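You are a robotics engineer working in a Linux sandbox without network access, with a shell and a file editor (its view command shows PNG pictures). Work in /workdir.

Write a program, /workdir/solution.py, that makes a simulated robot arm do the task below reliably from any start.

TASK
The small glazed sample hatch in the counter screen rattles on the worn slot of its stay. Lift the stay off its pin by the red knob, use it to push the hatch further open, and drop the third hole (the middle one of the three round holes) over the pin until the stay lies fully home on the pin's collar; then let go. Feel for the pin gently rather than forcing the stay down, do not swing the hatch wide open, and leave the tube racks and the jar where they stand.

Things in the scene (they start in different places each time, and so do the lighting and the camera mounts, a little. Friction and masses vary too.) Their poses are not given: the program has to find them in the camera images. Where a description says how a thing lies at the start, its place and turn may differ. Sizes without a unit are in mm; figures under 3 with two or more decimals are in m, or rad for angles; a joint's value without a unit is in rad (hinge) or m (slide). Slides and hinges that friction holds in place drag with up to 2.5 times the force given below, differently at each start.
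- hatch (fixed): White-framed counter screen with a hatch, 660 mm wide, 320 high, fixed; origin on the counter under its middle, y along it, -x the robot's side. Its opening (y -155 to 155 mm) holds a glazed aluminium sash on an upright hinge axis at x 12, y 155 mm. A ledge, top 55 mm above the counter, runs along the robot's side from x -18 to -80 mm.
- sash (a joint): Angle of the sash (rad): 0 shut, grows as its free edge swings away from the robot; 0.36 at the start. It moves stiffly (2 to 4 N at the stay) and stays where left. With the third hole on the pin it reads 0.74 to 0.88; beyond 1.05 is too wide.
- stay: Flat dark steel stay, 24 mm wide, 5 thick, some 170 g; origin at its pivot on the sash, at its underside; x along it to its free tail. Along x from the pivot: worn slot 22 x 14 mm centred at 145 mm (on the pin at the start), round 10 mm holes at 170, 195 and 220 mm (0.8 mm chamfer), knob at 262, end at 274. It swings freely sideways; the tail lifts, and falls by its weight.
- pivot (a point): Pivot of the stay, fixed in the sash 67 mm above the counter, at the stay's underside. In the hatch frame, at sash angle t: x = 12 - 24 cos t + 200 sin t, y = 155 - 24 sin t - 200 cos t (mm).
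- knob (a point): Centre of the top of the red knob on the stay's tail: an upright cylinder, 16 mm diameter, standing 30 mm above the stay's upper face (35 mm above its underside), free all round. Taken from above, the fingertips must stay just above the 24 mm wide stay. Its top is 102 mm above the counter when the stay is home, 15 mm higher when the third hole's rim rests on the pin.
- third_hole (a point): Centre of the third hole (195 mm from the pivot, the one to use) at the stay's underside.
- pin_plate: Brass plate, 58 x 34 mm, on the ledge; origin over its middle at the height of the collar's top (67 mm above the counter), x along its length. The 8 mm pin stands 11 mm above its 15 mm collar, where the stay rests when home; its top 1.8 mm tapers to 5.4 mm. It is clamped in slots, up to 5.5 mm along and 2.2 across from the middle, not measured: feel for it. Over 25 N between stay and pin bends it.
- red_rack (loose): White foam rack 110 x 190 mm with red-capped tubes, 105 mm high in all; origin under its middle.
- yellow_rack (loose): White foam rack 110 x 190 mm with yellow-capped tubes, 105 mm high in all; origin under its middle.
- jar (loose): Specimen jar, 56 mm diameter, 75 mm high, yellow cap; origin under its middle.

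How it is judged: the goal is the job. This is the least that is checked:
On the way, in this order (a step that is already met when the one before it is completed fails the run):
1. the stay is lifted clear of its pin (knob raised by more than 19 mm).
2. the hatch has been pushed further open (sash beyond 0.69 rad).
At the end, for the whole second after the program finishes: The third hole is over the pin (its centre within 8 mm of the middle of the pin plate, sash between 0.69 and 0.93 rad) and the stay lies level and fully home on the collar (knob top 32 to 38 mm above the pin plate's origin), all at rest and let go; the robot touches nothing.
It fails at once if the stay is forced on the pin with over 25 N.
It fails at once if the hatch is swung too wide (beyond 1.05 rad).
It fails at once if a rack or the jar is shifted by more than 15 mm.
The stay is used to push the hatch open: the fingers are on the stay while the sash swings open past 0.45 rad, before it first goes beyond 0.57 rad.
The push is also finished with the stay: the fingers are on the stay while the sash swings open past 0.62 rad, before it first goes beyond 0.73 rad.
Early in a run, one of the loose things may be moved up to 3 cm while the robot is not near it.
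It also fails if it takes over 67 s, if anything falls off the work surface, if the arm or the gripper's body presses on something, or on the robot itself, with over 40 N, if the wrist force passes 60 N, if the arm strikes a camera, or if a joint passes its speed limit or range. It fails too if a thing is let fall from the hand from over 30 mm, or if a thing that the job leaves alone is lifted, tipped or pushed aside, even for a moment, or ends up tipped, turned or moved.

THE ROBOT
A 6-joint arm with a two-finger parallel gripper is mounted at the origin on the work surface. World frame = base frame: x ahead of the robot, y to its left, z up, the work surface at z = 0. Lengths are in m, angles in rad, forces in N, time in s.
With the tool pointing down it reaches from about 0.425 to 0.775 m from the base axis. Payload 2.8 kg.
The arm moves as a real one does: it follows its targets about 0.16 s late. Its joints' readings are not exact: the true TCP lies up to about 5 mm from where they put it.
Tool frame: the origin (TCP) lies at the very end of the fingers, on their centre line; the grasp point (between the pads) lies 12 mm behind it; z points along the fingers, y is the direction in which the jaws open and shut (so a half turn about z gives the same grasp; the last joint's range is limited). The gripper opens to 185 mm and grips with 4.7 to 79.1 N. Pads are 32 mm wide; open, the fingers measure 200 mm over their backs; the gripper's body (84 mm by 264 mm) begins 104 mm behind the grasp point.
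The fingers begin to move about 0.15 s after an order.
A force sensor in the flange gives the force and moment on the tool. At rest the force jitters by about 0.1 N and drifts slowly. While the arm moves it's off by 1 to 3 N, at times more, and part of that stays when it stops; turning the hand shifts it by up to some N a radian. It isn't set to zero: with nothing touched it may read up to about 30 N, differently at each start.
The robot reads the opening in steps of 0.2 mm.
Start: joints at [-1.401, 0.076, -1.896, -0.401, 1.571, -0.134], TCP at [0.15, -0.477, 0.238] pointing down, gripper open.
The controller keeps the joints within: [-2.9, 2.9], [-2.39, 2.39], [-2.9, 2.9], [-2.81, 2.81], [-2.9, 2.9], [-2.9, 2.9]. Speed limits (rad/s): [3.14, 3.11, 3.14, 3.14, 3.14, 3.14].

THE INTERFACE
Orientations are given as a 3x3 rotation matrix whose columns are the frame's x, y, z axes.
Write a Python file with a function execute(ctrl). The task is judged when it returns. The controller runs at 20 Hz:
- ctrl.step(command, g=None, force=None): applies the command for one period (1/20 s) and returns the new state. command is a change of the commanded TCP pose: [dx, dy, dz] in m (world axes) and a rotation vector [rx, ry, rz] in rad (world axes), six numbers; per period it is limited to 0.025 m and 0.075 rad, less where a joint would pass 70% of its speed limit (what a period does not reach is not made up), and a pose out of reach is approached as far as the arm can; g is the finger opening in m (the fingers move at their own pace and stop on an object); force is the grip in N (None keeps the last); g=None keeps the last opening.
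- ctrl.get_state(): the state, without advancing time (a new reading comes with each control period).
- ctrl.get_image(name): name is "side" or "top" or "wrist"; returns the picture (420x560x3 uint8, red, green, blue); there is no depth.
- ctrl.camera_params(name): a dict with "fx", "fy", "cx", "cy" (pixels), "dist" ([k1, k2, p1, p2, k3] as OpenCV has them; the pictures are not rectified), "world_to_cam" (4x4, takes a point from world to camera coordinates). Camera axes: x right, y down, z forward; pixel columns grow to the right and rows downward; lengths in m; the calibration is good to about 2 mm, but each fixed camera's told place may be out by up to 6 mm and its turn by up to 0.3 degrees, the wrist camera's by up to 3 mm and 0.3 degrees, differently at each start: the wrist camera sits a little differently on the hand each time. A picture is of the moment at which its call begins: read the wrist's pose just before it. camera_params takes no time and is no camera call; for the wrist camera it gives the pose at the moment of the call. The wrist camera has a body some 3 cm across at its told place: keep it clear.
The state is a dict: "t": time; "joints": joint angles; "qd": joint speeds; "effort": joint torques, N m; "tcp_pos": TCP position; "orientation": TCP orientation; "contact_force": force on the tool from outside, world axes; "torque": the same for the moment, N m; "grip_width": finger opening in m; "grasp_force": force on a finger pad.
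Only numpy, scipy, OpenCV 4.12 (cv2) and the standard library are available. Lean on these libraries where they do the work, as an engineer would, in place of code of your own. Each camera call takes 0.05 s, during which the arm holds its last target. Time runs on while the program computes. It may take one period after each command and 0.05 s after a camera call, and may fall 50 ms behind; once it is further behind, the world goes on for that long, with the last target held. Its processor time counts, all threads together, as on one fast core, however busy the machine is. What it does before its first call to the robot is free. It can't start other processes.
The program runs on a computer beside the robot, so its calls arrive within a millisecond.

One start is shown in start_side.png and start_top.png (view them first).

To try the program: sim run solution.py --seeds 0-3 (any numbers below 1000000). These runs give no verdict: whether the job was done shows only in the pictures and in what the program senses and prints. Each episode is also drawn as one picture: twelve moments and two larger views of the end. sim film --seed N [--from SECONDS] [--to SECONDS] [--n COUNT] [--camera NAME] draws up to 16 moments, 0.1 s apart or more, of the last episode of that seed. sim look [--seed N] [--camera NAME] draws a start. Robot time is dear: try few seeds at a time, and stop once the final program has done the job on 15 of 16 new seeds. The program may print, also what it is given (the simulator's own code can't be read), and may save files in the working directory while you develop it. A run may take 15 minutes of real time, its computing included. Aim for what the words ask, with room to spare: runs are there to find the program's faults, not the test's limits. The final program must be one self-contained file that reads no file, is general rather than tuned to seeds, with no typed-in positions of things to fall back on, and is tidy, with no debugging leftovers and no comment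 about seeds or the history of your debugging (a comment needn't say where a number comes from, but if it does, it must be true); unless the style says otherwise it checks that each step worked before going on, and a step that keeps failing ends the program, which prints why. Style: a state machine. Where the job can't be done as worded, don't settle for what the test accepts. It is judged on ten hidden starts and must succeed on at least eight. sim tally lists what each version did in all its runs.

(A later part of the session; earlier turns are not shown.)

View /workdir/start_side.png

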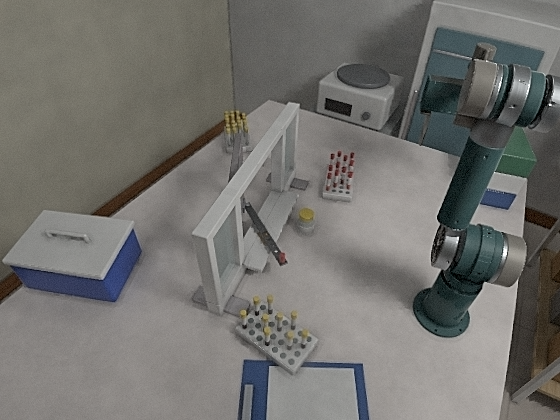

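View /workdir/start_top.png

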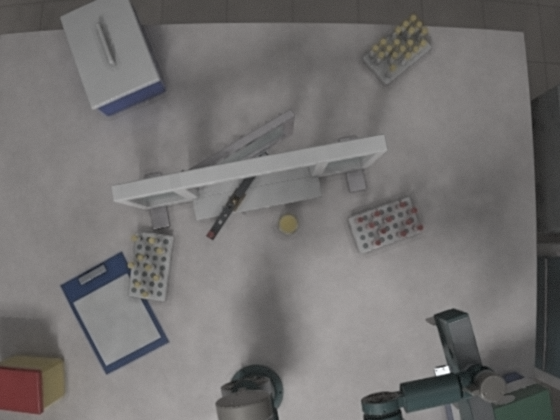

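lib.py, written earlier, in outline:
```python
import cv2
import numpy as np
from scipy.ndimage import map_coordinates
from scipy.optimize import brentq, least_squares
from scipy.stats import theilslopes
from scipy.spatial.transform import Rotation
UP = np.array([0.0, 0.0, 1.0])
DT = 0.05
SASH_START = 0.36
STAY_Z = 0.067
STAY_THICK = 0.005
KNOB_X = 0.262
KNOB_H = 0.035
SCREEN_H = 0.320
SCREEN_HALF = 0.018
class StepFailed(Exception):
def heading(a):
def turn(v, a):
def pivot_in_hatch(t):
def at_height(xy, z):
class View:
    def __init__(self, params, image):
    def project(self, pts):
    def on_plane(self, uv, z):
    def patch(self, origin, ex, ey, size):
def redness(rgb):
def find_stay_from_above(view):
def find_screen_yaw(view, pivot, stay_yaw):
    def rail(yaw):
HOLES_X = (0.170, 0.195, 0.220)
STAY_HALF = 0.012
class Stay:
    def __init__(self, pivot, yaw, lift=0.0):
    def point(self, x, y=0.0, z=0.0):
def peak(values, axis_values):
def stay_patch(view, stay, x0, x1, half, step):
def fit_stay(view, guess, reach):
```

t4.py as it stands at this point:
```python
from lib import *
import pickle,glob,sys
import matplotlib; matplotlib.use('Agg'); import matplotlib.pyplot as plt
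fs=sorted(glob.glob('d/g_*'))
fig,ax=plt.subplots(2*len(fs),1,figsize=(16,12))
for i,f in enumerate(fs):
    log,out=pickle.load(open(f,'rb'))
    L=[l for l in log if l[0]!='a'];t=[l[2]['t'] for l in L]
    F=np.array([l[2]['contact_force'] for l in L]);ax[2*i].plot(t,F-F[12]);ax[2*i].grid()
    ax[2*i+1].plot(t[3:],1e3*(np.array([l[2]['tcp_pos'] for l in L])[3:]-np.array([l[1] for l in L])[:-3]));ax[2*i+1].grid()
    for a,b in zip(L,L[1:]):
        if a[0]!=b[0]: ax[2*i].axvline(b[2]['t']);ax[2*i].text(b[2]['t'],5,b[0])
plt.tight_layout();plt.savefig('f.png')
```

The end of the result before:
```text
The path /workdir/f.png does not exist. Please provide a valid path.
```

```bash
cd /workdir; cat > plot.py <<'E'
import cv2,numpy as np
def plot(t,Y,lim,marks=(),W=1600,H=260):
    im=np.full((H,W,3),255,np.uint8);t=np.array(t);X=lambda v:((v-t[0])/(t[-1]-t[0])*(W-1))
    for v in np.linspace(-lim,lim,9):
        y=int(H/2-v/lim*H/2);cv2.line(im,(0,y),(W,y),(220,)*3);cv2.putText(im,'%g'%v,(0,y),0,.4,(0,0,0))
    for m,n in marks: cv2.line(im,(int(X(m)),0),(int(X(m)),H),(150,)*3);cv2.putText(im,'%s %.1f'%(n,m),(int(X(m)),12),0,.4,(0,0,0))
    for y,c in zip(np.array(Y).T,[(0,0,255),(0,160,0),(255,0,0)]): cv2.polylines(im,[np.c_[X(t),H/2-y/lim*H/2].astype('i4')],0,c,1,16)
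    im[-1]=0
    return im
E
cat > t4.py <<'E'
from lib import *
from plot import plot
import pickle,glob,sys
R=[];Z=[]
for f in sorted(glob.glob('d/g_*')):
    log,out=pickle.load(open(f,'rb'))
    L=[l for l in log if l[0]!='a'];t=[l[2]['t'] for l in L]
    M=[(b[2]['t'],b[0]) for a,b in zip(L,L[1:]) if a[0]!=b[0]]
    F=np.array([l[2]['contact_force'] for l in L]);R.append(plot(t,F-F[12],12,M))
    R.append(plot(t[3:],1e3*(np.array([l[2]['tcp_pos'] for l in L])[3:]-np.array([l[1] for l in L])[:-3]),4,M))
    pin=Stay(*out[2][4:]).point(.145,0,.011)
    Z.append(np.hstack([View(o[1],o[2]).patch(pin+[.02,.02,0],np.array([0,-1e-4,0]),np.array([-1e-4,0,0]),(400,400)) for o in [out[i] for i in (0,2,5,6)]]))
cv2.imwrite('f.png',np.vstack(R));cv2.imwrite('m.png',np.clip(np.vstack(Z)[...,::-1]*1.4,0,255).astype('u1'))
E
python3 t4.py
```

View /workdir/m.png

View /workdir/f.png

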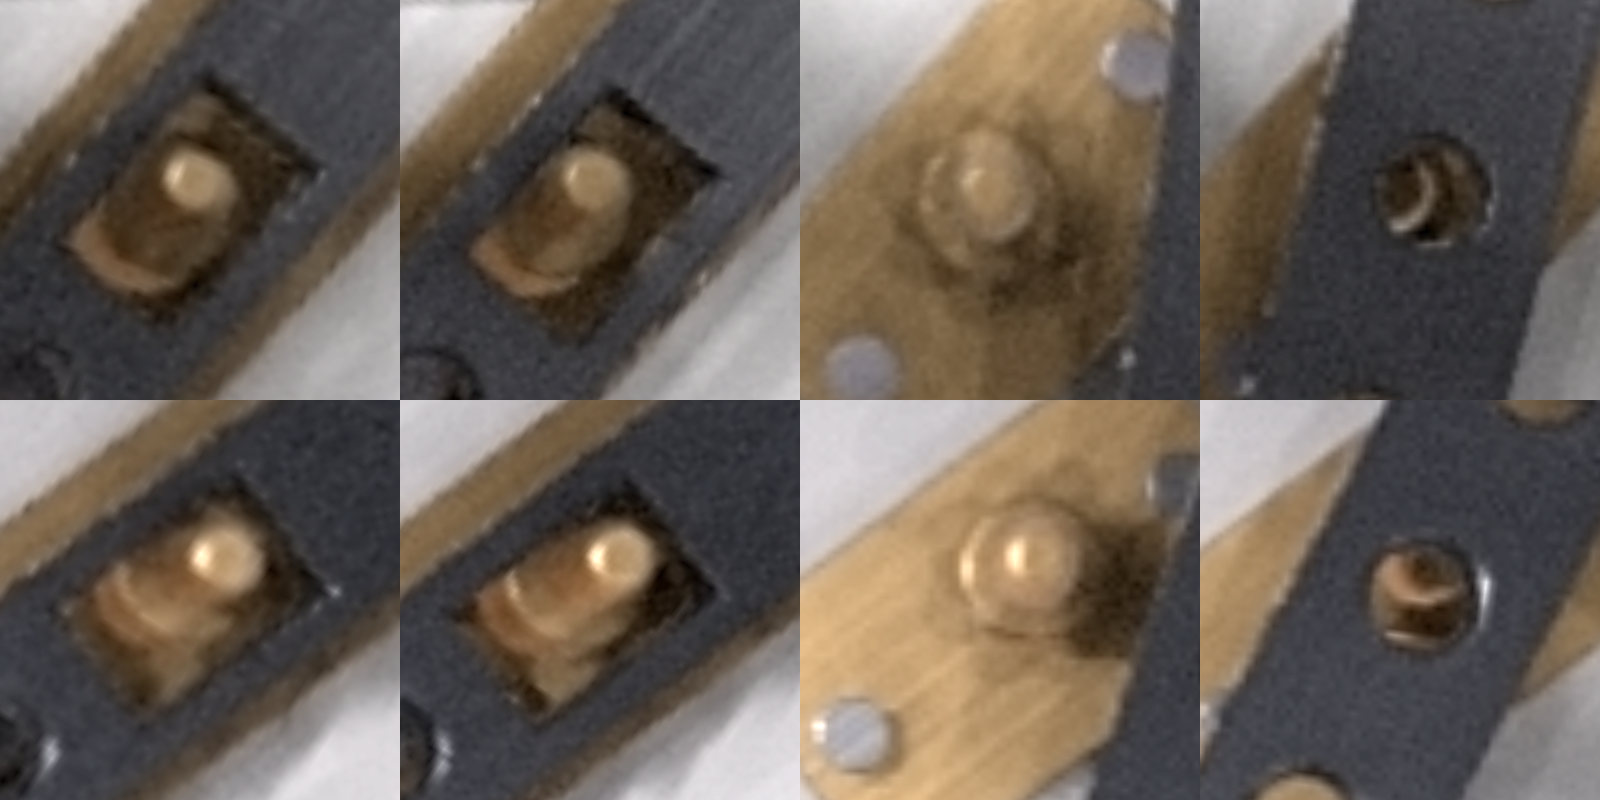

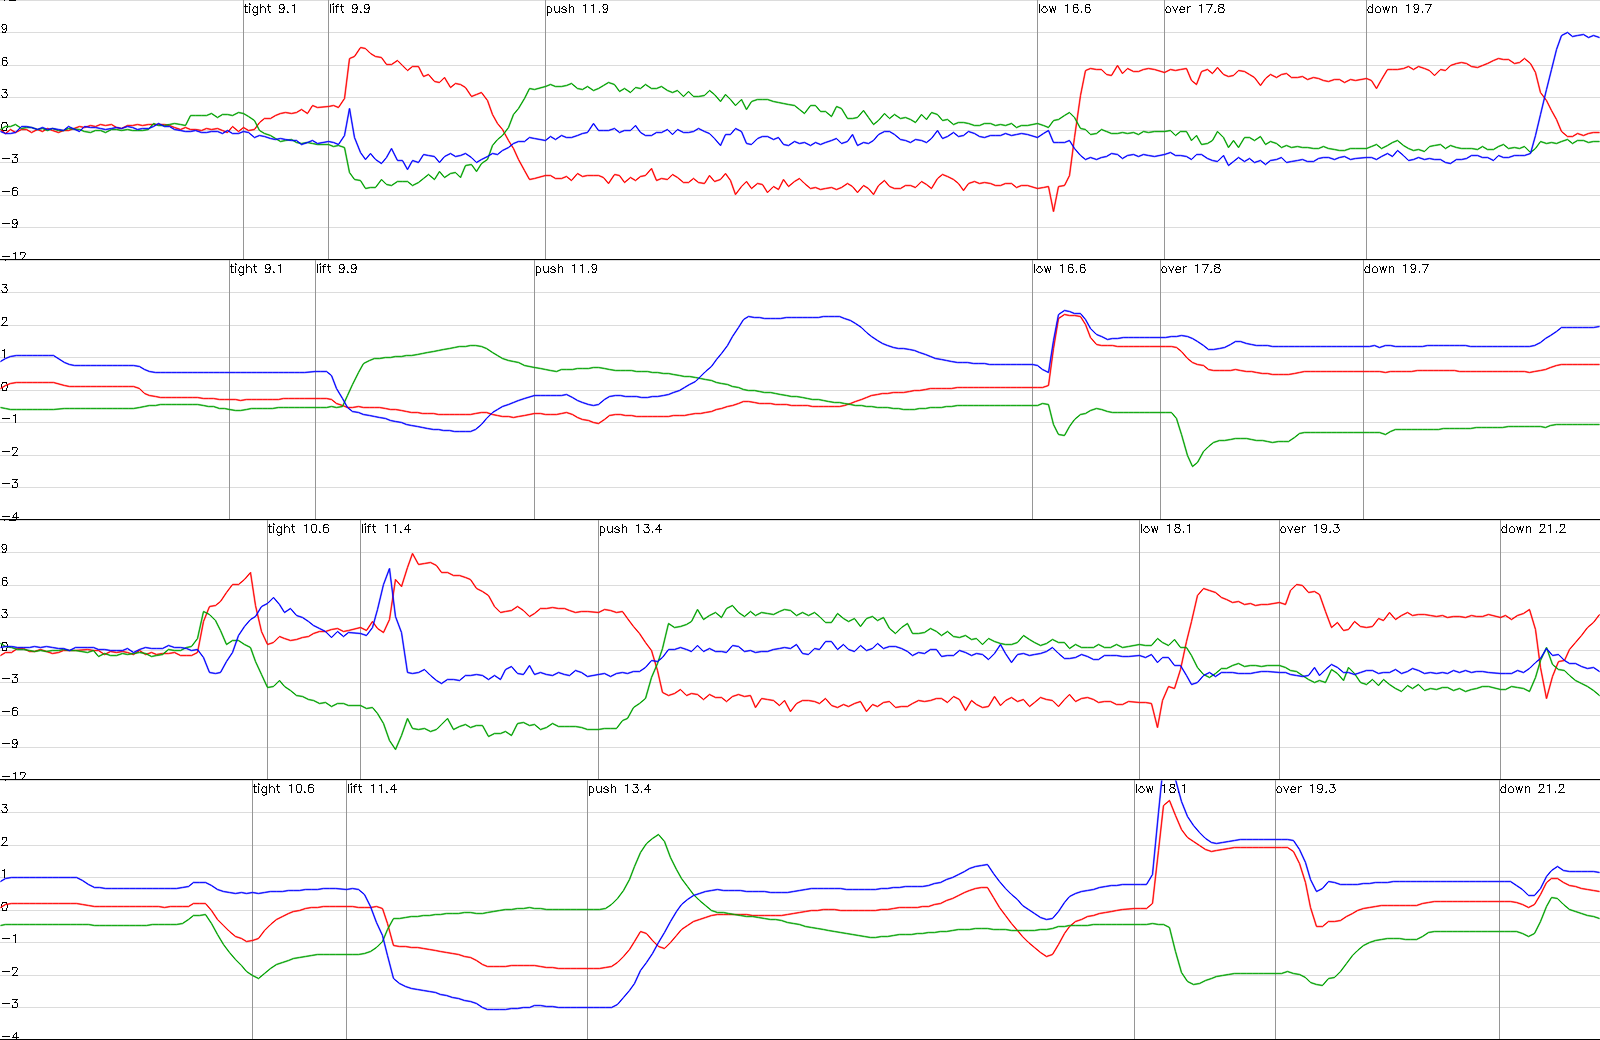

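```bash
cd /workdir; cat > t5.py <<'E'
from lib import *
import pickle,glob
R=[]
for f in sorted(glob.glob('d/g_*')):
    log,out=pickle.load(open(f,'rb'))
    for i in (2,5,7):
        o=out[i];R.append(stay_patch(View(o[1],o[2]),Stay(*o[4:]),.03,.28,.02,.0002)[2])
cv2.imwrite('m.png',np.clip(np.vstack(R)[...,::-1]*1.3,0,255).astype('u1'))
E
python3 t5.py
```

View /workdir/m.png

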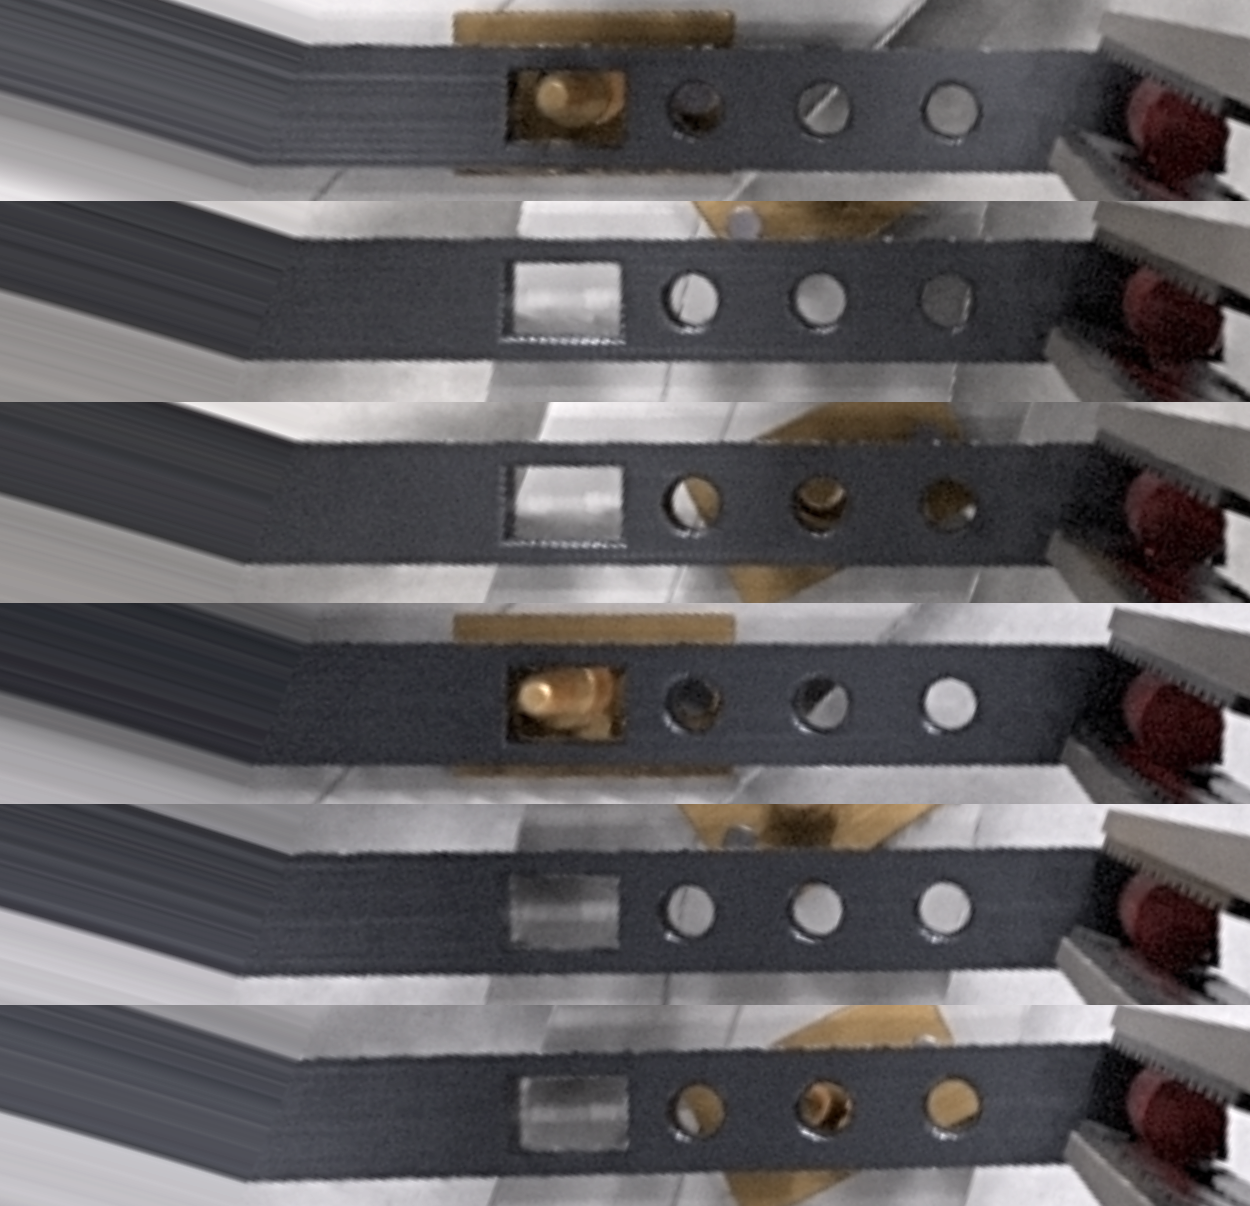

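```bash
cd /workdir; cat > solution.py <<'E'
"""Move the hatch stay from its worn slot to the third hole.

The top camera finds the stay and the screen; the wrist camera then measures the stay and
the pin. The hand grips the knob and follows the stay's linkage (sash angle, heading, lift),
so that it never twists the stay. The hole is lowered on to the pin under force control.
"""
from collections import Counter, deque

import cv2
import numpy as np
from scipy.ndimage import map_coordinates
from scipy.optimize import brentq, minimize, minimize_scalar
from scipy.spatial.transform import Rotation

cv2.setNumThreads(1)

# The hatch and its stay (m, rad). Positions along the stay count from its pivot.
SCREEN_HEIGHT = 0.320
SCREEN_THICK = 0.036
SASH_START = 0.36
SASH_GOAL = (0.72, 0.91)
STAY_Z = 0.067
STAY_THICK = 0.005
STAY_WIDTH = 0.024
SLOT_X = 0.145
HOLES_X = (0.170, 0.195, 0.220)
HOLE_X = HOLES_X[1]
KNOB_X = 0.262
KNOB_TOP = 0.035
KNOB_WIDTH = 0.016
PIN_TOP_Z = 0.078
RIM_LIFT = 0.015                # lift of the knob when the third hole's rim rests on the pin

# How the hand works.
GRIP_HEIGHT = 0.027             # of the grasp point above the stay's underside
GRIP_DEPTH = 0.012              # of the grasp point behind the TCP
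HAND_YAW = np.radians(20)       # from the stay; keeps the hand's wide body along the screen
HAND_LEAN = np.radians(12)      # away from the screen; keeps the wrist camera clear of it
OPENING = 0.040
LIGHT_GRIP, FIRM_GRIP = 5.0, 40.0
TRAVEL_Z = SCREEN_HEIGHT + 0.04
HOVER = 0.045                   # above the grasp
CARRY_LIFT = 0.028
READY_LIFT = 0.019
HOME_LIFT = 0.0025              # at or below this the stay counts as down on the collar
ASIDE = 0.13                    # swing that puts the holes over the white ledge, to be seen

# Forces (N).
FEEL_FORCE = 4.5
BUMP_FORCE = 14.0
PUSH_FORCE = 35.0

DT = 0.05
LAG_STEPS = 3
MAX_FAILURES = 3
TIME_LIMIT = 62.0
UP = np.array([0.0, 0.0, 1.0])


class StepFailed(Exception):
    """A step did not do what it should; the message says how."""


def require(condition, why):
    if not condition:
        raise StepFailed(why)


# ---------------------------------------------------------------- geometry

def heading(angle):
    return np.array([np.cos(angle), np.sin(angle)])


def bearing(v):
    return np.arctan2(v[1], v[0])


def turn(xy, angle):
    c, s = heading(angle)
    return np.asarray(xy) @ np.array([[c, s], [-s, c]])


def at_height(xy, z):
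    xy = np.asarray(xy, float)
    return np.concatenate([xy, np.full(xy.shape[:-1] + (1,), z)], -1)


def ease(duration):
    """Progress from 0 to 1, one value per control period, starting and ending at rest."""
    u = np.linspace(0, 1, max(2, int(np.ceil(duration / DT))) + 1)[1:]
    return u * u * (3 - 2 * u)


def deadband(x, width):
    return x - np.clip(x, -width, width)


def hand_rotation(yaw, lean):
    return Rotation.from_euler("ZYX", [yaw, -lean, np.pi])


class Hatch:
    """The screen's place on the counter, fixed by where the pivot is at one sash angle."""

    def __init__(self, yaw, pivot, sash):
        self.yaw = yaw
        self.origin = pivot - self._arm(sash)

    def _arm(self, sash):
        return turn([0.012, 0.155] + turn([-0.024, -0.200], sash), self.yaw)

    def pivot(self, sash):
        return self.origin + self._arm(sash)

    def sash_nearest(self, pivot):
        return minimize_scalar(lambda t: np.sum((self.pivot(t) - pivot) ** 2), bounds=(0, 1.4)).x

    def sash_reaching(self, xy, length):
        """The sash angle at which the pivot is `length` from the point `xy`."""
        def gap(t):
            return np.linalg.norm(self.pivot(t) - xy) - length
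        require(gap(0.1) < 0 < gap(1.4), "the stay's measured place does not fit the hatch")
        return brentq(gap, 0.1, 1.4)


class Stay:
    """A pose of the stay: its pivot in plan, the bearing from tail to pivot, the knob's lift."""

    def __init__(self, pivot, yaw, lift=0.0):
        self.pivot, self.yaw, self.lift = pivot, yaw, lift
        self.rotation = Rotation.from_euler("ZY", [yaw + np.pi, -np.arcsin(lift / KNOB_X)])

    def point(self, x, y=0.0, z=0.0):
        return at_height(self.pivot, STAY_Z) + self.rotation.apply([x, y, z])


class Grip:
    """The hand's pose relative to the stay."""

    def __init__(self, stay, position, rotation):
        self.offset = stay.rotation.inv().apply(position - stay.point(0))
        self.rotation = stay.rotation.inv() * rotation

    @classmethod
    def planned(cls, stay):
        rotation = hand_rotation(stay.yaw + HAND_YAW, HAND_LEAN)
        tcp = stay.point(KNOB_X, 0, GRIP_HEIGHT) + rotation.apply([0, 0, GRIP_DEPTH])
        return cls(stay, tcp, rotation)

    def hand(self, stay, above=0.0):
        return stay.point(*self.offset) + above * UP, stay.rotation * self.rotation


# ---------------------------------------------------------------- vision

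class View:
    """A picture with its camera's calibration."""

    def __init__(self, params, image):
        self.image = image
        self.K = np.array([[params["fx"], 0, params["cx"]],
                           [0, params["fy"], params["cy"]], [0, 0, 1]])
        self.dist = np.asarray(params["dist"], float)
        pose = np.asarray(params["world_to_cam"])
        self.R, self.t = pose[:3, :3], pose[:3, 3]

    def on_plane(self, uv, z):
        """Where the ray through a pixel meets the height z."""
        ideal = cv2.undistortPoints(np.reshape(uv, (1, 1, 2)), self.K, self.dist).ravel()
        eye, ray = -self.t @ self.R, np.append(ideal, 1) @ self.R
        return (eye + ray * (z - eye[2]) / ray[2])[:2]

    def sampler(self, origin, rotation, x_range, y_range, step):
        """Rectify part of a plane; return its log brightness as a function of (x, y) in it.

        The red channel is used: in it brass is bright and the steel dark.
        """
        corner = origin + rotation.apply([x_range[0], y_range[0], 0])
        axes = self.R @ rotation.as_matrix()[:, :2] * step
        plane_to_cam = np.column_stack([axes, self.R @ corner + self.t])
        size = (int(np.ptp(x_range) / step) + 1, int(np.ptp(y_range) / step) + 1)
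        maps = cv2.initUndistortRectifyMap(self.K, self.dist, np.linalg.inv(plane_to_cam),
                                           np.eye(3), size, cv2.CV_32FC1)
        patch = cv2.remap(self.image[..., 0].astype(np.float32), *maps, cv2.INTER_LINEAR,
                          borderMode=cv2.BORDER_REPLICATE)
        patch = np.log(cv2.GaussianBlur(patch, (0, 0), 1.0) + 15)

        def sample(x, y):
            x, y = np.broadcast_arrays(x, y)
            where = [(y - y_range[0]) / step, (x - x_range[0]) / step]
            return map_coordinates(patch, where, order=1, mode="nearest")
        return sample

    def red_spots(self, min_area, max_area):
        """Plan positions of the red blobs, taken to be as high as the knob."""
        r, g, b = cv2.split(cv2.GaussianBlur(self.image, (0, 0), 0.8).astype(np.float32))
        red = (r - g - np.abs(g - b)) / (r + 20) > 0.15
        _, _, stats, centres = cv2.connectedComponentsWithStats(red.astype(np.uint8))
        return [self.on_plane(uv, STAY_Z + KNOB_TOP)
                for area, uv in zip(stats[1:, cv2.CC_STAT_AREA], centres[1:])
                if min_area <= area <= max_area]


def best_on_grid(score, *axes):
    """The grid point with the highest score, and that score."""
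    grid = [g.ravel() for g in np.meshgrid(*axes)]
    values = score(*grid)
    best = values.argmax()
    return np.array([g[best] for g in grid]), values[best]


def rim_contrast(sample, x, y, inner, outer):
    """How much brighter circles about the points (x, y) are inside than outside, -1 to 1."""
    c, s = heading(np.linspace(0, 2 * np.pi, 24, endpoint=False))
    x, y = np.asarray(x)[..., None], np.asarray(y)[..., None]
    step = sample(x + inner * c, y + inner * s) - sample(x + outer * c, y + outer * s)
    return np.tanh(step / 0.3).mean(-1)


def find_stay(view):
    """Coarse pose of the stay: the red spot from which a dark bar of the stay's width runs."""
    along = np.arange(0.016, 0.15, 0.006)
    found = []
    for knob in view.red_spots(6, 120):
        sample = view.sampler(at_height(knob, STAY_Z + STAY_THICK), Rotation.identity(),
                              (-0.08, 0.16), (-0.16, 0.16), 0.003)

        def bar(yaw):
            c, s = heading(yaw[:, None])
            left, in_left, in_right, right = (sample(along * c - y * s, along * s + y * c)
                                              for y in (0.024, 0.006, -0.006, -0.024))
            contrast = np.minimum(left, right) - np.maximum(in_left, in_right)
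            return np.minimum(contrast, 0.8).mean(1)
        (yaw,), score = best_on_grid(bar, np.radians(np.arange(-110, 110, 1.5)))
        found.append((score, Stay(knob + KNOB_X * heading(yaw), yaw)))
    score, stay = max(found, key=lambda f: f[0], default=(0, None))
    require(score > 0.2, "no red knob on a dark stay is seen from above")
    return stay


def find_hatch_yaw(view, stay):
    """The screen's turn: that at which its white top rail lies where the stay's pivot puts it."""
    sample = view.sampler(at_height(stay.pivot, SCREEN_HEIGHT), Rotation.identity(),
                          (-0.3, 0.2), (-0.4, 0.45), 0.002)
    along = np.linspace(-0.3, 0.3, 60)
    pivot = Hatch(0.0, np.zeros(2), SASH_START).origin

    def rail(yaw, shift):
        c, s = heading(yaw[:, None])

        def line(offset):
            x, y = pivot[0] + shift[:, None] + offset, pivot[1] + along
            return sample(x * c - y * s, x * s + y * c)
        half = SCREEN_THICK / 2
        steps = [line(side * (half - 0.003)) - line(side * (half + 0.003)) for side in (-1, 1)]
        return np.tanh(np.array(steps) / 0.15).mean((0, 2))
    (yaw, _), score = best_on_grid(rail, stay.yaw + np.radians(np.arange(20, 70, 0.5)),
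                                   np.arange(-0.026, 0.027, 0.002))
    require(score > 0.2, "the screen's top rail is not seen from above")
    return yaw


def fit_stay(view, guess, yaw_range):
    """Refine the stay's pose in a wrist picture from its long edges and its round holes."""
    reach = 0.007
    sample = view.sampler(guess.point(0, 0, STAY_THICK / 2), guess.rotation,
                          (0.09, 0.245), (-0.035, 0.035), 0.0004)
    along = np.linspace(0.10, 0.232, 45)

    def edges(offset, slope, width=STAY_WIDTH):
        middle = np.asarray(offset)[..., None] + np.multiply.outer(slope, along - HOLE_X)
        steps = [sample(along, middle + side * (width / 2 + 0.0006))
                 - sample(along, middle + side * (width / 2 - 0.0006)) for side in (-1, 1)]
        return np.tanh(np.array(steps) / 0.5).mean((0, -1))
    start, _ = best_on_grid(edges, np.arange(-reach, reach, 0.0005),
                            np.arange(-yaw_range, yaw_range, 0.006))
    start = np.append(start, STAY_WIDTH)
    simplex = start + np.vstack([np.zeros(3), np.diag([0.0003, 0.004, 0.0005])])
    fit = minimize(lambda q: -edges(*q), start, method="Nelder-Mead",
                   options={"initial_simplex": simplex, "xatol": 1e-4, "maxfev": 80})
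    offset, slope, _ = fit.x
    require(-fit.fun > 0.25, "the stay's edges are not where they should be")

    def holes(shift):
        x = shift[:, None] + HOLES_X
        return rim_contrast(sample, x, offset + slope * (x - HOLE_X), 0.0040, 0.0054).mean(1)
    (shift,), score = best_on_grid(holes, np.arange(-reach, reach, 0.0001))
    require(score > 0.08, "the stay's holes are not where they should be")
    pivot = guess.point(shift, offset + slope * (shift - HOLE_X))[:2]
    return Stay(pivot, guess.yaw + np.arctan(slope), guess.lift)


def find_pin(view, centre, yaw, along, across):
    """The pin's bright tip, sought within +-along and +-across of a point in plan."""
    sample = view.sampler(at_height(centre, PIN_TOP_Z), Rotation.from_euler("Z", yaw),
                          (-0.016, 0.016), (-0.012, 0.012), 0.0003)

    def tip(x, y):
        return rim_contrast(sample, x, y, 0.0022, 0.0044)
    xy, score = best_on_grid(tip, np.arange(-along, along, 0.0002),
                             np.arange(-across, across, 0.0002))
    require(score > 0.25, "the pin's tip is not seen")
    return centre + turn(xy, yaw)


# ---------------------------------------------------------------- the arm

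class Arm:
    """Absolute TCP goals, with a slow trim that takes out the joints' friction error."""

    def __init__(self, ctrl):
        self.ctrl = ctrl
        self.state = ctrl.get_state()
        self.goal, self.goal_rotation = self.position, self.rotation
        self.commanded = self.goal
        self.trim = np.zeros(3)
        self.recent_goals = deque([self.goal], maxlen=LAG_STEPS + 1)

    @property
    def position(self):
        return np.array(self.state["tcp_pos"])

    @property
    def rotation(self):
        return Rotation.from_matrix(self.state["orientation"])

    @property
    def force(self):
        return np.array(self.state["contact_force"])

    def step(self, goal=None, rotation=None, trim=False, **fingers):
        goal = self.goal if goal is None else goal
        rotation = self.goal_rotation if rotation is None else rotation
        if trim:
            error = self.recent_goals[0] - self.position
            self.trim = np.clip(self.trim + 0.13 * error, -0.005, 0.005)
        command = np.append(goal + self.trim - self.commanded,
                            (rotation * self.goal_rotation.inv()).as_rotvec())
        self.state = self.ctrl.step(command, **fingers)
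        self.goal, self.goal_rotation, self.commanded = goal, rotation, goal + self.trim
        self.recent_goals.append(goal)

    def wait(self, duration):
        """Hold the pose; return the mean force at the end of the wait."""
        forces = []
        for _ in range(round(duration / DT)):
            self.step()
            forces.append(self.force)
        return np.mean(forces[-4:], 0)

    def settle(self, tolerance=0.0006, timeout=1.5):
        errors = deque([np.inf], maxlen=4)
        for _ in range(round(timeout / DT)):
            self.step(trim=True)
            errors.append(np.linalg.norm(self.goal - self.position))
            if max(errors) < tolerance:
                break
        require(errors[-1] < 0.004, "the arm does not reach its goal")

    def guard(self, zero, limit):
        """Stop, and fail the step, if the force is further than `limit` from `zero`."""
        force = np.linalg.norm(self.force - zero)
        if force > limit:
            self.step(self.position)
            raise StepFailed(f"unexpected force of {force:.0f} N on the hand")

    def move(self, goal, rotation, speed=0.25):
        """A straight, guarded move through free space."""
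        start, start_rotation, zero = self.goal, self.goal_rotation, self.force
        swing = (rotation * start_rotation.inv()).as_rotvec()
        duration = 1.5 * max(np.linalg.norm(goal - start) / speed, np.linalg.norm(swing) / 0.7)
        for u in ease(duration):
            self.step(start + u * (goal - start), Rotation.from_rotvec(u * swing) * start_rotation)
            self.guard(zero, BUMP_FORCE)

    def look(self, camera):
        return View(self.ctrl.camera_params(camera), self.ctrl.get_image(camera))


# ---------------------------------------------------------------- the job

class Job:
    """The state machine. Each state does one step, checks it and returns the next state."""

    def __init__(self, ctrl):
        self.arm = Arm(ctrl)
        self.hatch = self.stay = self.grip = self.pin = None
        self.sash = SASH_START
        self.zero = None                # force reading with nothing touched, beside the knob
        self.home_z = None              # TCP height with the knob gripped and the stay level
        self.aim = np.zeros(2)          # offset from the sighted pin at which to feel for it
        self.aims = [radius * heading(np.radians(angle)) for radius in (0.003, 0.006)
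                     for angle in (0, 180, 60, 240, 120, 300)]

    def run(self):
        recovery = {self.grasp: self.back_off, self.lower: self.raise_off_pin}
        failures = Counter()
        state = self.locate
        while state:
            name = state.__name__
            if self.arm.state["t"] > TIME_LIMIT:
                print(f"Stopped before '{name}': out of time.")
                return
            try:
                state = state()
            except StepFailed as why:
                failures[name] += 1
                if failures[name] >= MAX_FAILURES:
                    print(f"Stopped: '{name}' keeps failing: {why}.")
                    return
                print(f"'{name}' failed: {why}; trying again.")
                self.arm.wait(0.3)
                state = recovery.get(state, state)
        print("Done: the third hole is on the pin and the stay lies on the collar.")

    # States, in order.

    def locate(self):
        view = self.arm.look("top")
        self.stay = find_stay(view)
        self.hatch = Hatch(find_hatch_yaw(view, self.stay), self.stay.pivot, self.sash)
        self.grip = Grip.planned(self.stay)
        return self.approach

    def approach(self):
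        """Go round the base, higher than the screen, and come down above the knob."""
        arm = self.arm
        hover, rotation = self.grip.hand(self.stay, HOVER)
        above = hover[:2] - 0.02 * heading(self.hatch.yaw)
        halfway = (bearing(arm.goal) + bearing(above)) / 2
        radius = min(np.linalg.norm(arm.goal[:2]), np.linalg.norm(above))
        arm.step(g=OPENING, force=LIGHT_GRIP)
        arm.move(at_height(radius * heading(halfway), TRAVEL_Z), hand_rotation(halfway, 0), 0.35)
        arm.move(at_height(above, TRAVEL_Z), rotation, 0.35)
        arm.move(hover, rotation)
        arm.settle(0.001)
        return self.survey

    def survey(self):
        """Measure the stay, and the pin in its slot, from above the knob."""
        view = self.arm.look("wrist")
        expected = self.stay.point(KNOB_X)[:2]
        spots = [s for s in view.red_spots(120, 2000) if np.linalg.norm(s - expected) < 0.035]
        require(spots, "the knob is not seen below the hand")
        knob = min(spots, key=lambda s: np.linalg.norm(s - expected))
        guess = Stay(knob + KNOB_X * heading(self.stay.yaw), self.stay.yaw)
        self.stay = fit_stay(view, guess, 0.08)
        self.hatch = Hatch(self.hatch.yaw, self.stay.pivot, self.sash)
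        self.grip = Grip.planned(self.stay)
        self.pin = find_pin(view, self.stay.point(SLOT_X)[:2], self.stay.yaw, 0.009, 0.0045)
        return self.sight_pin

    def sight_pin(self):
        """See the pin from where the hand will lower the hole on it: camera errors then cancel."""
        sash, yaw = self.over_pin()
        self.arm.move(*self.grip.hand(Stay(self.hatch.pivot(sash), yaw, READY_LIFT),
                                      HOVER - READY_LIFT), 0.12)
        self.arm.settle(0.001)
        self.pin = find_pin(self.arm.look("wrist"), self.pin, self.stay.yaw, 0.003, 0.003)
        return self.grasp

    def grasp(self):
        """Close lightly, giving way to the knob, then firmly."""
        arm = self.arm
        arm.move(*self.grip.hand(self.stay, HOVER), 0.12)
        arm.move(*self.grip.hand(self.stay), 0.06)
        arm.step(g=KNOB_WIDTH + 0.012)
        arm.settle()
        self.zero = arm.wait(0.2)
        opening = KNOB_WIDTH + 0.012
        for _ in range(round(4.0 / DT)):
            load = deadband((arm.force - self.zero)[:2], 2.0)
            if np.linalg.norm(load) < 1.0:
                opening -= 0.0006
            arm.step(arm.goal + at_height(4e-5 * load, 0), g=opening)
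            arm.guard(self.zero, BUMP_FORCE)
            if opening < KNOB_WIDTH - 0.004:
                break
        for force in np.linspace(LIGHT_GRIP, FIRM_GRIP, 8):
            arm.step(g=0.0, force=force)
            arm.guard(self.zero, BUMP_FORCE)
        arm.wait(0.3)
        self.check_holding()
        self.measure_in_hand()
        self.home_z = arm.position[2]
        return self.lift

    def lift(self):
        """Raise the tail, with the slot centred across the pin."""
        yaw = bearing(self.stay.pivot - self.pin)
        self.carry(self.sash, yaw, CARRY_LIFT, 1.8, PUSH_FORCE / 2)
        require(self.felt_lift() > CARRY_LIFT - 0.004, "the stay has not come up")
        self.check_in_place()
        return self.push

    def push(self):
        """Push the sash open, ending with the stay beside the pin."""
        sash, yaw = self.over_pin()
        self.carry(sash, yaw + ASIDE, CARRY_LIFT, 3.5, PUSH_FORCE)
        self.check_in_place()
        return self.sight_hole

    def sight_hole(self):
        sash, yaw = self.over_pin()
        self.carry(sash, yaw + ASIDE, READY_LIFT + 0.003, 0.6, PUSH_FORCE)
        self.measure_in_hand()
        return self.align

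    def align(self):
        self.carry(*self.over_pin(), READY_LIFT, 1.0, PUSH_FORCE)
        return self.lower

    def lower(self):
        """Lower the hole until the stay rests on something, letting the pin's taper guide it."""
        arm, stay = self.arm, self.stay
        free = arm.wait(0.2)
        # Square to the line from pivot to grip, so that the sash's drag does not show in it.
        normal = stay.rotation.apply([-GRIP_HEIGHT / KNOB_X, 0, 1])
        lift, give = stay.lift, np.zeros(3)
        resting = deque([np.inf], maxlen=12)        # lifts while the stay is held up
        while lift > -0.004 and not np.ptp(resting) < 0.0003:
            press, height = (arm.force - free) @ normal, self.felt_lift()
            in_the_clear = HOME_LIFT + 0.002 < height < RIM_LIFT - 0.007
            speed = 0.006 if in_the_clear else 0.003
            lift -= speed * DT * np.clip(1 - press / FEEL_FORCE, -1.5, 1)
            touching = press > FEEL_FORCE / 2
            if touching or height < RIM_LIFT - 0.004:
                give[:2] += 3e-5 * deadband((arm.force - self.zero)[:2], 2.0)
            self.stay = Stay(stay.pivot, stay.yaw, lift)
            position, rotation = self.grip.hand(self.stay)
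            arm.step(position + give, rotation, trim=height > RIM_LIFT and not touching)
            require(press < 2.5 * FEEL_FORCE, f"the stay presses with {press:.0f} N")
            arm.guard(self.zero, PUSH_FORCE / 2)
            resting.append(height if touching else np.inf)
            if touching and height < HOME_LIFT:
                break
        self.check_holding()
        if self.felt_lift() < HOME_LIFT:
            return self.release
        print(f"The stay rests {1000 * self.felt_lift():.0f} mm above home; feeling further.")
        require(self.aims, "the pin is not found under the hole")
        self.aim = turn(self.aims.pop(0), stay.yaw)
        return self.raise_off_pin

    def release(self):
        arm = self.arm
        arm.step(force=LIGHT_GRIP)
        arm.wait(0.3)
        arm.step(g=OPENING)
        arm.wait(0.7)
        require(arm.state["grip_width"] > OPENING - 0.005, "the fingers have not opened")
        self.stay = Stay(self.stay.pivot, self.stay.yaw)
        arm.move(*self.grip.hand(self.stay, HOVER), 0.08)
        arm.settle(0.001)
        return self.verify

    def verify(self):
        stay = fit_stay(self.arm.look("wrist"), self.stay, 0.04)
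        miss = np.linalg.norm(stay.point(HOLE_X)[:2] - self.pin - self.aim)
        require(miss < 0.005, f"the third hole lies {1000 * miss:.0f} mm from the pin")
        return None

    # States that recover from a failure.

    def back_off(self):
        self.arm.step(g=OPENING, force=LIGHT_GRIP)
        self.arm.wait(0.7)
        self.arm.move(self.arm.goal + HOVER * UP, self.arm.goal_rotation, 0.08)
        self.arm.settle(0.001)
        return self.survey

    def raise_off_pin(self):
        self.carry(self.sash, self.stay.yaw, READY_LIFT, 0.5, PUSH_FORCE, settle=False)
        return self.align

    # Helpers.

    def over_pin(self):
        """The sash angle and stay heading that put the third hole over the pin."""
        target = self.pin + self.aim
        sash = self.hatch.sash_reaching(target, HOLE_X)
        require(SASH_GOAL[0] < sash < SASH_GOAL[1], f"the hatch would open to {sash:.2f} rad")
        return sash, bearing(self.hatch.pivot(sash) - target)

    def carry(self, sash, yaw, lift, duration, max_force, settle=True):
        """Take the gripped stay to another pose of its linkage."""
        start = np.array([self.sash, self.stay.yaw, self.stay.lift])
        slack = self.arm.goal - self.grip.hand(self.stay)[0]
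        for u in ease(duration):
            self.sash, *rest = start + u * ([sash, yaw, lift] - start)
            self.stay = Stay(self.hatch.pivot(self.sash), *rest)
            position, rotation = self.grip.hand(self.stay)
            self.arm.step(position + (1 - u) * slack, rotation, trim=True)
            self.arm.guard(self.zero, max_force)
        if settle:
            self.arm.settle()
        self.check_holding()

    def felt_lift(self):
        return self.arm.position[2] - self.home_z

    def check_holding(self):
        width = self.arm.state["grip_width"]
        require(abs(width - KNOB_WIDTH) < 0.003 and self.arm.state["grasp_force"] > FIRM_GRIP / 2,
                f"the fingers do not hold the knob (opening {1000 * width:.0f} mm)")

    def check_in_place(self):
        seen = fit_stay(self.arm.look("wrist"), self.stay, 0.05)
        slip = np.linalg.norm(seen.point(KNOB_X) - self.stay.point(KNOB_X))
        require(slip < 0.006, f"the stay is {1000 * slip:.0f} mm from where the hand took it")

    def measure_in_hand(self):
        """Measure how the stay lies in the hand, and bring the hatch's model into line with it."""
        position, rotation = self.arm.position, self.arm.rotation
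        self.stay = fit_stay(self.arm.look("wrist"), self.stay, 0.05)
        self.sash = self.hatch.sash_nearest(self.stay.pivot)
        self.hatch = Hatch(self.hatch.yaw, self.stay.pivot, self.sash)
        self.grip = Grip(self.stay, position, self.arm.goal_rotation)


def execute(ctrl):
    Job(ctrl).run()
E
cat > t6.py <<'E'
import solution as S
from solution import *
import pickle,glob,time,sys,re
def req(c,w):
    f=sys._getframe(1); sc=f.f_locals.get('score'); 
    if 'edges' in w: sc=-f.f_locals['fit'].fun; print('w%.1f'%(f.f_locals['fit'].x[2]*1e3),end=' ')
    print('[%s %.2f]'%(f.f_code.co_name,sc),'' if c else 'FAIL',end='')
S.require=req
for f in sorted(glob.glob('d/top_*')):
    v=View(*pickle.load(open(f,'rb'))['top']);t=time.time()
    s=find_stay(v);y=find_hatch_yaw(v,s);print(np.degrees([s.yaw,y]),time.time()-t)
for f in sorted(glob.glob('d/w_*')):
    k,a,y,out=pickle.load(open(f,'rb'))
    for c,im,s in out:
        v=View(c,im);t=time.time()
        kn=min(v.red_spots(120,2000),key=lambda s:np.linalg.norm(s-k))
        st=fit_stay(v,Stay(kn+KNOB_X*heading(a),a),.08)
        print(kn.round(4),st.point(KNOB_X).round(4),round(st.yaw,4),find_pin(v,st.point(.145)[:2],st.yaw,.009,.0045).round(4),time.time()-t)
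for f in sorted(glob.glob('d/g_*')):
    log,out=pickle.load(open(f,'rb'))
    for o in out:
        v=View(o[1],o[2]);st=fit_stay(v,Stay(*o[4:]),.05) if o[0]!='a' else Stay(*out[1][4:])
        if o[0] in('a','close','tight'): pin=p=find_pin(v,st.point(.145)[:2],st.yaw,.009,.0045)
        elif o[0] in('push','low'): p=find_pin(v,pin,st.yaw,.003,.003)
        print(o[0],(1e3*Rotation.from_matrix(o[3]['orientation']).inv().apply(st.point(.195)-o[3]['tcp_pos'])).round(1),p.round(4))
E
python3 t6.py
```

```text
[find_stay 0.57] [find_hatch_yaw 0.80] [-32.  11.] 0.03681159019470215
[find_stay 0.55] [find_hatch_yaw 0.82] [-53.  -9.] 0.035456180572509766
[find_stay 0.61] [find_hatch_yaw 0.72] [-48.5  -5. ] 0.03527331352233887
[find_stay 0.52] [find_hatch_yaw 0.81] [-42.5   2. ] 0.03525280952453613
[find_stay 0.64] [find_hatch_yaw 0.69] [-33.5  10.5] 0.036261796951293945
[find_stay 0.50] [find_hatch_yaw 0.68] [-51.5 -10. ] 0.03704571723937988
w23.7 [fit_stay 0.56] [fit_stay 0.33] [find_pin 0.94] [0.4991 0.1775] [0.4977 0.1784 0.067 ] -0.9322 [0.5731 0.0817] 0.01979684829711914
w23.9 [fit_stay 0.61] [fit_stay 0.37] [find_pin 0.96] [0.4992 0.178 ] [0.498  0.1784 0.067 ] -0.9313 [0.573  0.0821] 0.019020557403564453
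w24.0 [fit_stay 0.64] [fit_stay 0.42] [find_pin 0.95] [0.4995 0.1782] [0.498  0.1788 0.067 ] -0.9319 [0.5729 0.0825] 0.018230438232421875
w24.1 [fit_stay 0.32] [fit_stay 0.22] [find_pin 0.80] [0.4673 0.0748] [0.4673 0.0742 0.067 ] -0.5852 [0.5629 0.0117] 0.019084930419921875
w24.3 [fit_stay 0.32] [fit_stay 0.25] [find_pin 0.79] [0.4674 0.0753] [0.4675 0.0747 0.067 ] -0.5862 [0.5631 0.0119] 0.019133567810058594
w24.3 [fit_stay 0.31] [fit_stay 0.29] [find_pin 0.91] [0.4674 0.0756] [0.4675 0.0749 0.067 ] -0.5859 [0.5633 0.0119] 0.018156051635742188
[find_pin 0.97] a [47.8 21.  76.3] [ 0.5558 -0.1375]
w24.0 [fit_stay 0.46] [fit_stay 0.46] [find_pin 0.94] close [54.9 22.3 28.5] [ 0.5559 -0.1371]
w24.3 [fit_stay 0.47] [fit_stay 0.48] [find_pin 0.93] tight [55.1 24.4 28. ] [ 0.5559 -0.1373]
w24.1 [fit_stay 0.68] [fit_stay 0.53] lift [54.8 24.5 27. ] [ 0.5559 -0.1373]
w24.4 [fit_stay 0.73] [fit_stay 0.87] [find_pin 0.53] push [54.5 24.5 28.2] [ 0.5557 -0.1372]
w24.2 [fit_stay 0.71] [fit_stay 0.80] [find_pin 0.52] low [54.5 24.3 29.2] [ 0.5569 -0.1368]
w24.2 [fit_stay 0.71] [fit_stay 0.37] over [54.8 24.3 28.9] [ 0.5569 -0.1368]
w24.2 [fit_stay 0.68] [fit_stay 0.36] down [54.4 24.5 29.5] [ 0.5569 -0.1368]
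[find_pin 0.95] a [41.  27.9 74.8] [0.5726 0.0821]
w24.4 [fit_stay 0.66] [fit_stay 0.43] [find_pin 0.96] close [55.5 22.5 28.6] [0.5728 0.0829]
w24.4 [fit_stay 0.67] [fit_stay 0.43] [find_pin 0.95] tight [55.3 24.8 28.3] [0.5726 0.0827]
w23.9 [fit_stay 0.83] [fit_stay 0.88] lift [56.2 24.9 24.8] [0.5726 0.0827]
w24.1 [fit_stay 0.79] [fit_stay 0.94] [find_pin 0.63] push [54.7 26.3 28.3] [0.5719 0.0811]
w24.2 [fit_stay 0.76] [fit_stay 0.94] [find_pin 0.64] low [54.7 25.7 29.9] [0.5719 0.0811]
w24.2 [fit_stay 0.78] [fit_stay 0.62] over [54.8 26.2 28.4] [0.5719 0.0811]
w24.2 [fit_stay 0.78] [fit_stay 0.60] down [54.7 26.4 28.7] [0.5719 0.0811]
```

```bash
cd /workdir; python3 - <<'E'
s=open('solution.py').read()
s=s.replace("""        resting = deque([np.inf], maxlen=12)        # lifts while the stay is held up
        while lift > -0.004 and not np.ptp(resting) < 0.0003:
""","""        lowest, stalled = np.inf, 0.0
        while lift > -0.004 and stalled < 0.6:
""")
s=s.replace("""            resting.append(height if touching else np.inf)
""","""            if height < lowest - 0.0003:
                lowest, stalled = height, 0.0
            elif touching:
                stalled += DT
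""")
s=s.replace("""        position, rotation = self.arm.position, self.arm.rotation
        self.stay = fit""","""        self.stay = fit""").replace("Grip(self.stay, position, self.arm.goal_rotation)","Grip(self.stay, self.arm.position, self.arm.goal_rotation)")
s=s.replace("np.tanh(np.array(steps) / 0.5)","np.tanh(np.array(steps) / 0.3)").replace("-fit.fun > 0.25","-fit.fun > 0.2")
open('solution.py','w').write(s)
E
cat > wrap.py <<'E'

import sys, pickle
_req=require; _sc=[]
def require(c,w):
    f=sys._getframe(1); sc=f.f_locals.get('score')
    if 'edges' in w: sc=-f.f_locals['fit'].fun
    if sc is not None: _sc.append('%s %.2f'%(w.split()[2] if 'fit' in f.f_code.co_name else f.f_code.co_name[5:],sc))
    if 'miss' in f.f_locals: _sc.append('miss %.1f'%(f.f_locals['miss']*1e3))
    if 'slip' in f.f_locals: _sc.append('slip %.1f'%(f.f_locals['slip']*1e3))
    _req(c,w)
def execute(ctrl):
    np.set_printoptions(precision=1,suppress=True)
    job=Job(ctrl); arm=job.arm; log=[]; out=[]; tag=['']
    key='%04d'%(abs(arm.force[0])*1e4%1e4); print(key)
    st,lk=arm.step,arm.look
    def step(*a,**k):
        st(*a,**k); log.append((tag[0],arm.goal,arm.state,job.zero,job.home_z))
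    def look(n):
        v=lk(n); out.append((tag[0],ctrl.camera_params(n),v.image,arm.state,job.stay and (job.stay.pivot,job.stay.yaw,job.stay.lift),job.pin)); return v
    arm.step,arm.look=step,look
    def wrap(n):
        f=getattr(job,n)
        def g():
            tag[0]=n; i=len(log); pin=job.pin
            try: return f()
            finally:
                x=''
                if job.zero is not None and len(log)>i:
                    F=np.array([l[2]['contact_force'] for l in log[i:]])-job.zero
                    x='Fxy %.1f Fz %.1f'%(np.linalg.norm(F[:,:2],axis=1).max(),F[:,2].max())
                if n=='sight_pin':
                    x='dpin %s off %s'%(1e3*turn(job.pin-pin,-job.stay.yaw),1e3*turn(job.pin-job.stay.point(SLOT_X)[:2],-job.stay.yaw))
                    out.append(('pin',job.pin))
                    if INJECT:
                        e=INJECT*heading(int(key)); job.pin=job.pin+e; x+=' inject %s'%(1e3*turn(e,-job.stay.yaw-.45))
                if n=='lower':
                    h=np.array([l[2]['tcp_pos'][2] for l in log[i:]])-job.home_z
                    x+=' end %.1f sash %.3f Fz@rim %.1f'%(job.felt_lift()*1e3,job.sash,(F[h>.004,2]-F[3,2]).max())
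                if _sc or x: print('%5.1f'%arm.state['t'],n,x,'|',' '.join(_sc))
                _sc.clear()
                if n=='verify' and not INJECT: pass
        g.__name__=n; setattr(job,n,g)
    for n in 'locate approach survey sight_pin grasp lift push sight_hole align lower release verify back_off raise_off_pin'.split():
        if hasattr(job,n): wrap(n)
    job.run()
    pickle.dump((log,out),open('/workdir/d/r_%s.pkl'%key,'wb'))
E
cat > dev.sh <<'E'
(cat solution.py; echo "INJECT=${2:-0}"; cat wrap.py) > dev.py; sim run dev.py --seeds $1 | grep -v printed:
E
sh dev.sh 1-4
```

```text
seed 1: ran (33.2 s)
  peaks (forces smoothed over 0.04 s; joint_speed as a share of its limit): {'wrist_N': 8.29, 'joint_speed': 0.36}
    9340
      0.0 locate  | stay 0.64 hatch_yaw 0.69
      5.1 survey  | edges 0.45 holes 0.31 pin 0.89
      7.5 sight_pin dpin [-2.  -1.8] off [-4.  -0.9] | pin 0.74
     13.6 grasp Fxy 1.4 Fz 1.2 | edges 0.46 holes 0.37
     15.6 lift Fxy 8.0 Fz 1.0 | edges 0.77 holes 0.56 slip 0.7
     19.4 push Fxy 8.3 Fz 1.2 | edges 0.83 holes 0.87 slip 0.4
     21.5 sight_hole Fxy 8.3 Fz 0.8 | edges 0.79 holes 0.80
     22.9 align Fxy 6.6 Fz -1.7 | 
     29.2 lower Fxy 7.8 Fz 4.0 end -0.2 sash 0.779 Fz@rim 1.9 | 
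     31.9 release Fxy 4.4 Fz 5.8 | 
     31.9 verify  | edges 0.62 holes 0.10 miss 3.6
    Done: the third hole is on the pin and the stay lies on the collar.
seed 2: ran (20.1 s)
  peaks (forces smoothed over 0.04 s; joint_speed as a share of its limit): {'wrist_N': 19.89, 'joint_speed': 0.3}
    5389
      0.0 locate  | stay 0.55 hatch_yaw 0.82
      6.6 survey  | edges 0.81 holes 0.40 pin 0.95
      9.2 sight_pin dpin [ 1.  -0.6] off [6.  1.9] | pin 0.95
     16.9 grasp Fxy 9.0 Fz 3.7 | edges 0.83 holes 0.45
     17.4 lift Fxy 20.0 Fz 1.0 | 
    'lift' failed: unexpected force of 20 N on the hand; trying again.
     18.1 lift Fxy 20.5 Fz -1.8 | 
    'lift' failed: unexpected force of 19 N on the hand; trying again.
     18.8 lift Fxy 18.5 Fz -0.2 | 
    Stopped: 'lift' keeps failing: unexpected force of 18 N on the hand.
seed 3: ran (31.8 s, 0.05 s of it while the program computed)
  peaks (forces smoothed over 0.04 s; joint_speed as a share of its limit): {'wrist_N': 8.17, 'joint_speed': 0.36}
    4374
      0.0 locate  | stay 0.52 hatch_yaw 0.81
      4.7 survey  | edges 0.58 holes 0.24 pin 0.97
      7.3 sight_pin dpin [-0.8 -1. ] off [0.4 1.1] | pin 0.82
     13.3 grasp Fxy 2.0 Fz 1.2 | edges 0.62 holes 0.39
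     15.4 lift Fxy 7.2 Fz 0.9 | edges 0.82 holes 0.52 slip 0.3
     19.1 push Fxy 7.5 Fz 1.4 | edges 0.89 holes 0.82 slip 0.5
     21.3 sight_hole Fxy 7.4 Fz 0.2 | edges 0.87 holes 0.84
     22.6 align Fxy 7.5 Fz 0.3 | 
     27.9 lower Fxy 8.3 Fz 4.0 end -0.0 sash 0.824 Fz@rim 1.5 | 
     30.4 release Fxy 4.1 Fz 5.8 | 
     30.4 verify  | edges 0.67 holes 0.14 miss 1.1
    Done: the third hole is on the pin and the stay lies on the collar.
seed 4: ran (39.05 s)
  peaks (forces smoothed over 0.04 s; joint_speed as a share of its limit): {'wrist_N': 6.71, 'joint_speed': 0.28}
    1860
      0.0 locate  | stay 0.50 hatch_yaw 0.68
      6.5 survey  | edges 0.50 holes 0.55 pin 0.96
      8.8 sight_pin dpin [-0.4 -0.2] off [-3.6  1.9] | pin 0.88
     14.8 grasp Fxy 2.1 Fz 0.9 | edges 0.50 holes 0.63
     17.9 lift Fxy 6.3 Fz 2.7 | edges 0.85 holes 0.91 slip 0.1
     23.0 push Fxy 7.2 Fz 0.6 | edges 0.78 holes 0.84 slip 1.2
     25.1 sight_hole Fxy 5.7 Fz -0.4 | edges 0.71 holes 0.74
     27.7 align Fxy 5.2 Fz -0.3 | 
     35.0 lower Fxy 6.4 Fz 1.8 end -0.2 sash 0.801 Fz@rim 1.1 | 
     37.7 release Fxy 1.9 Fz 5.3 | 
     37.7 verify  | edges 0.49 holes 0.11 miss 3.2
    Done: the third hole is on the pin and the stay lies on the collar.
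seed 1 drawn, picture: /workdir/pics/film_16_1.png
seed 2 drawn, picture: /workdir/pics/film_16_2.png
seed 3 drawn, picture: /workdir/pics/film_16_3.png
seed 4 drawn, picture: /workdir/pics/film_16_4.png
4 run
```

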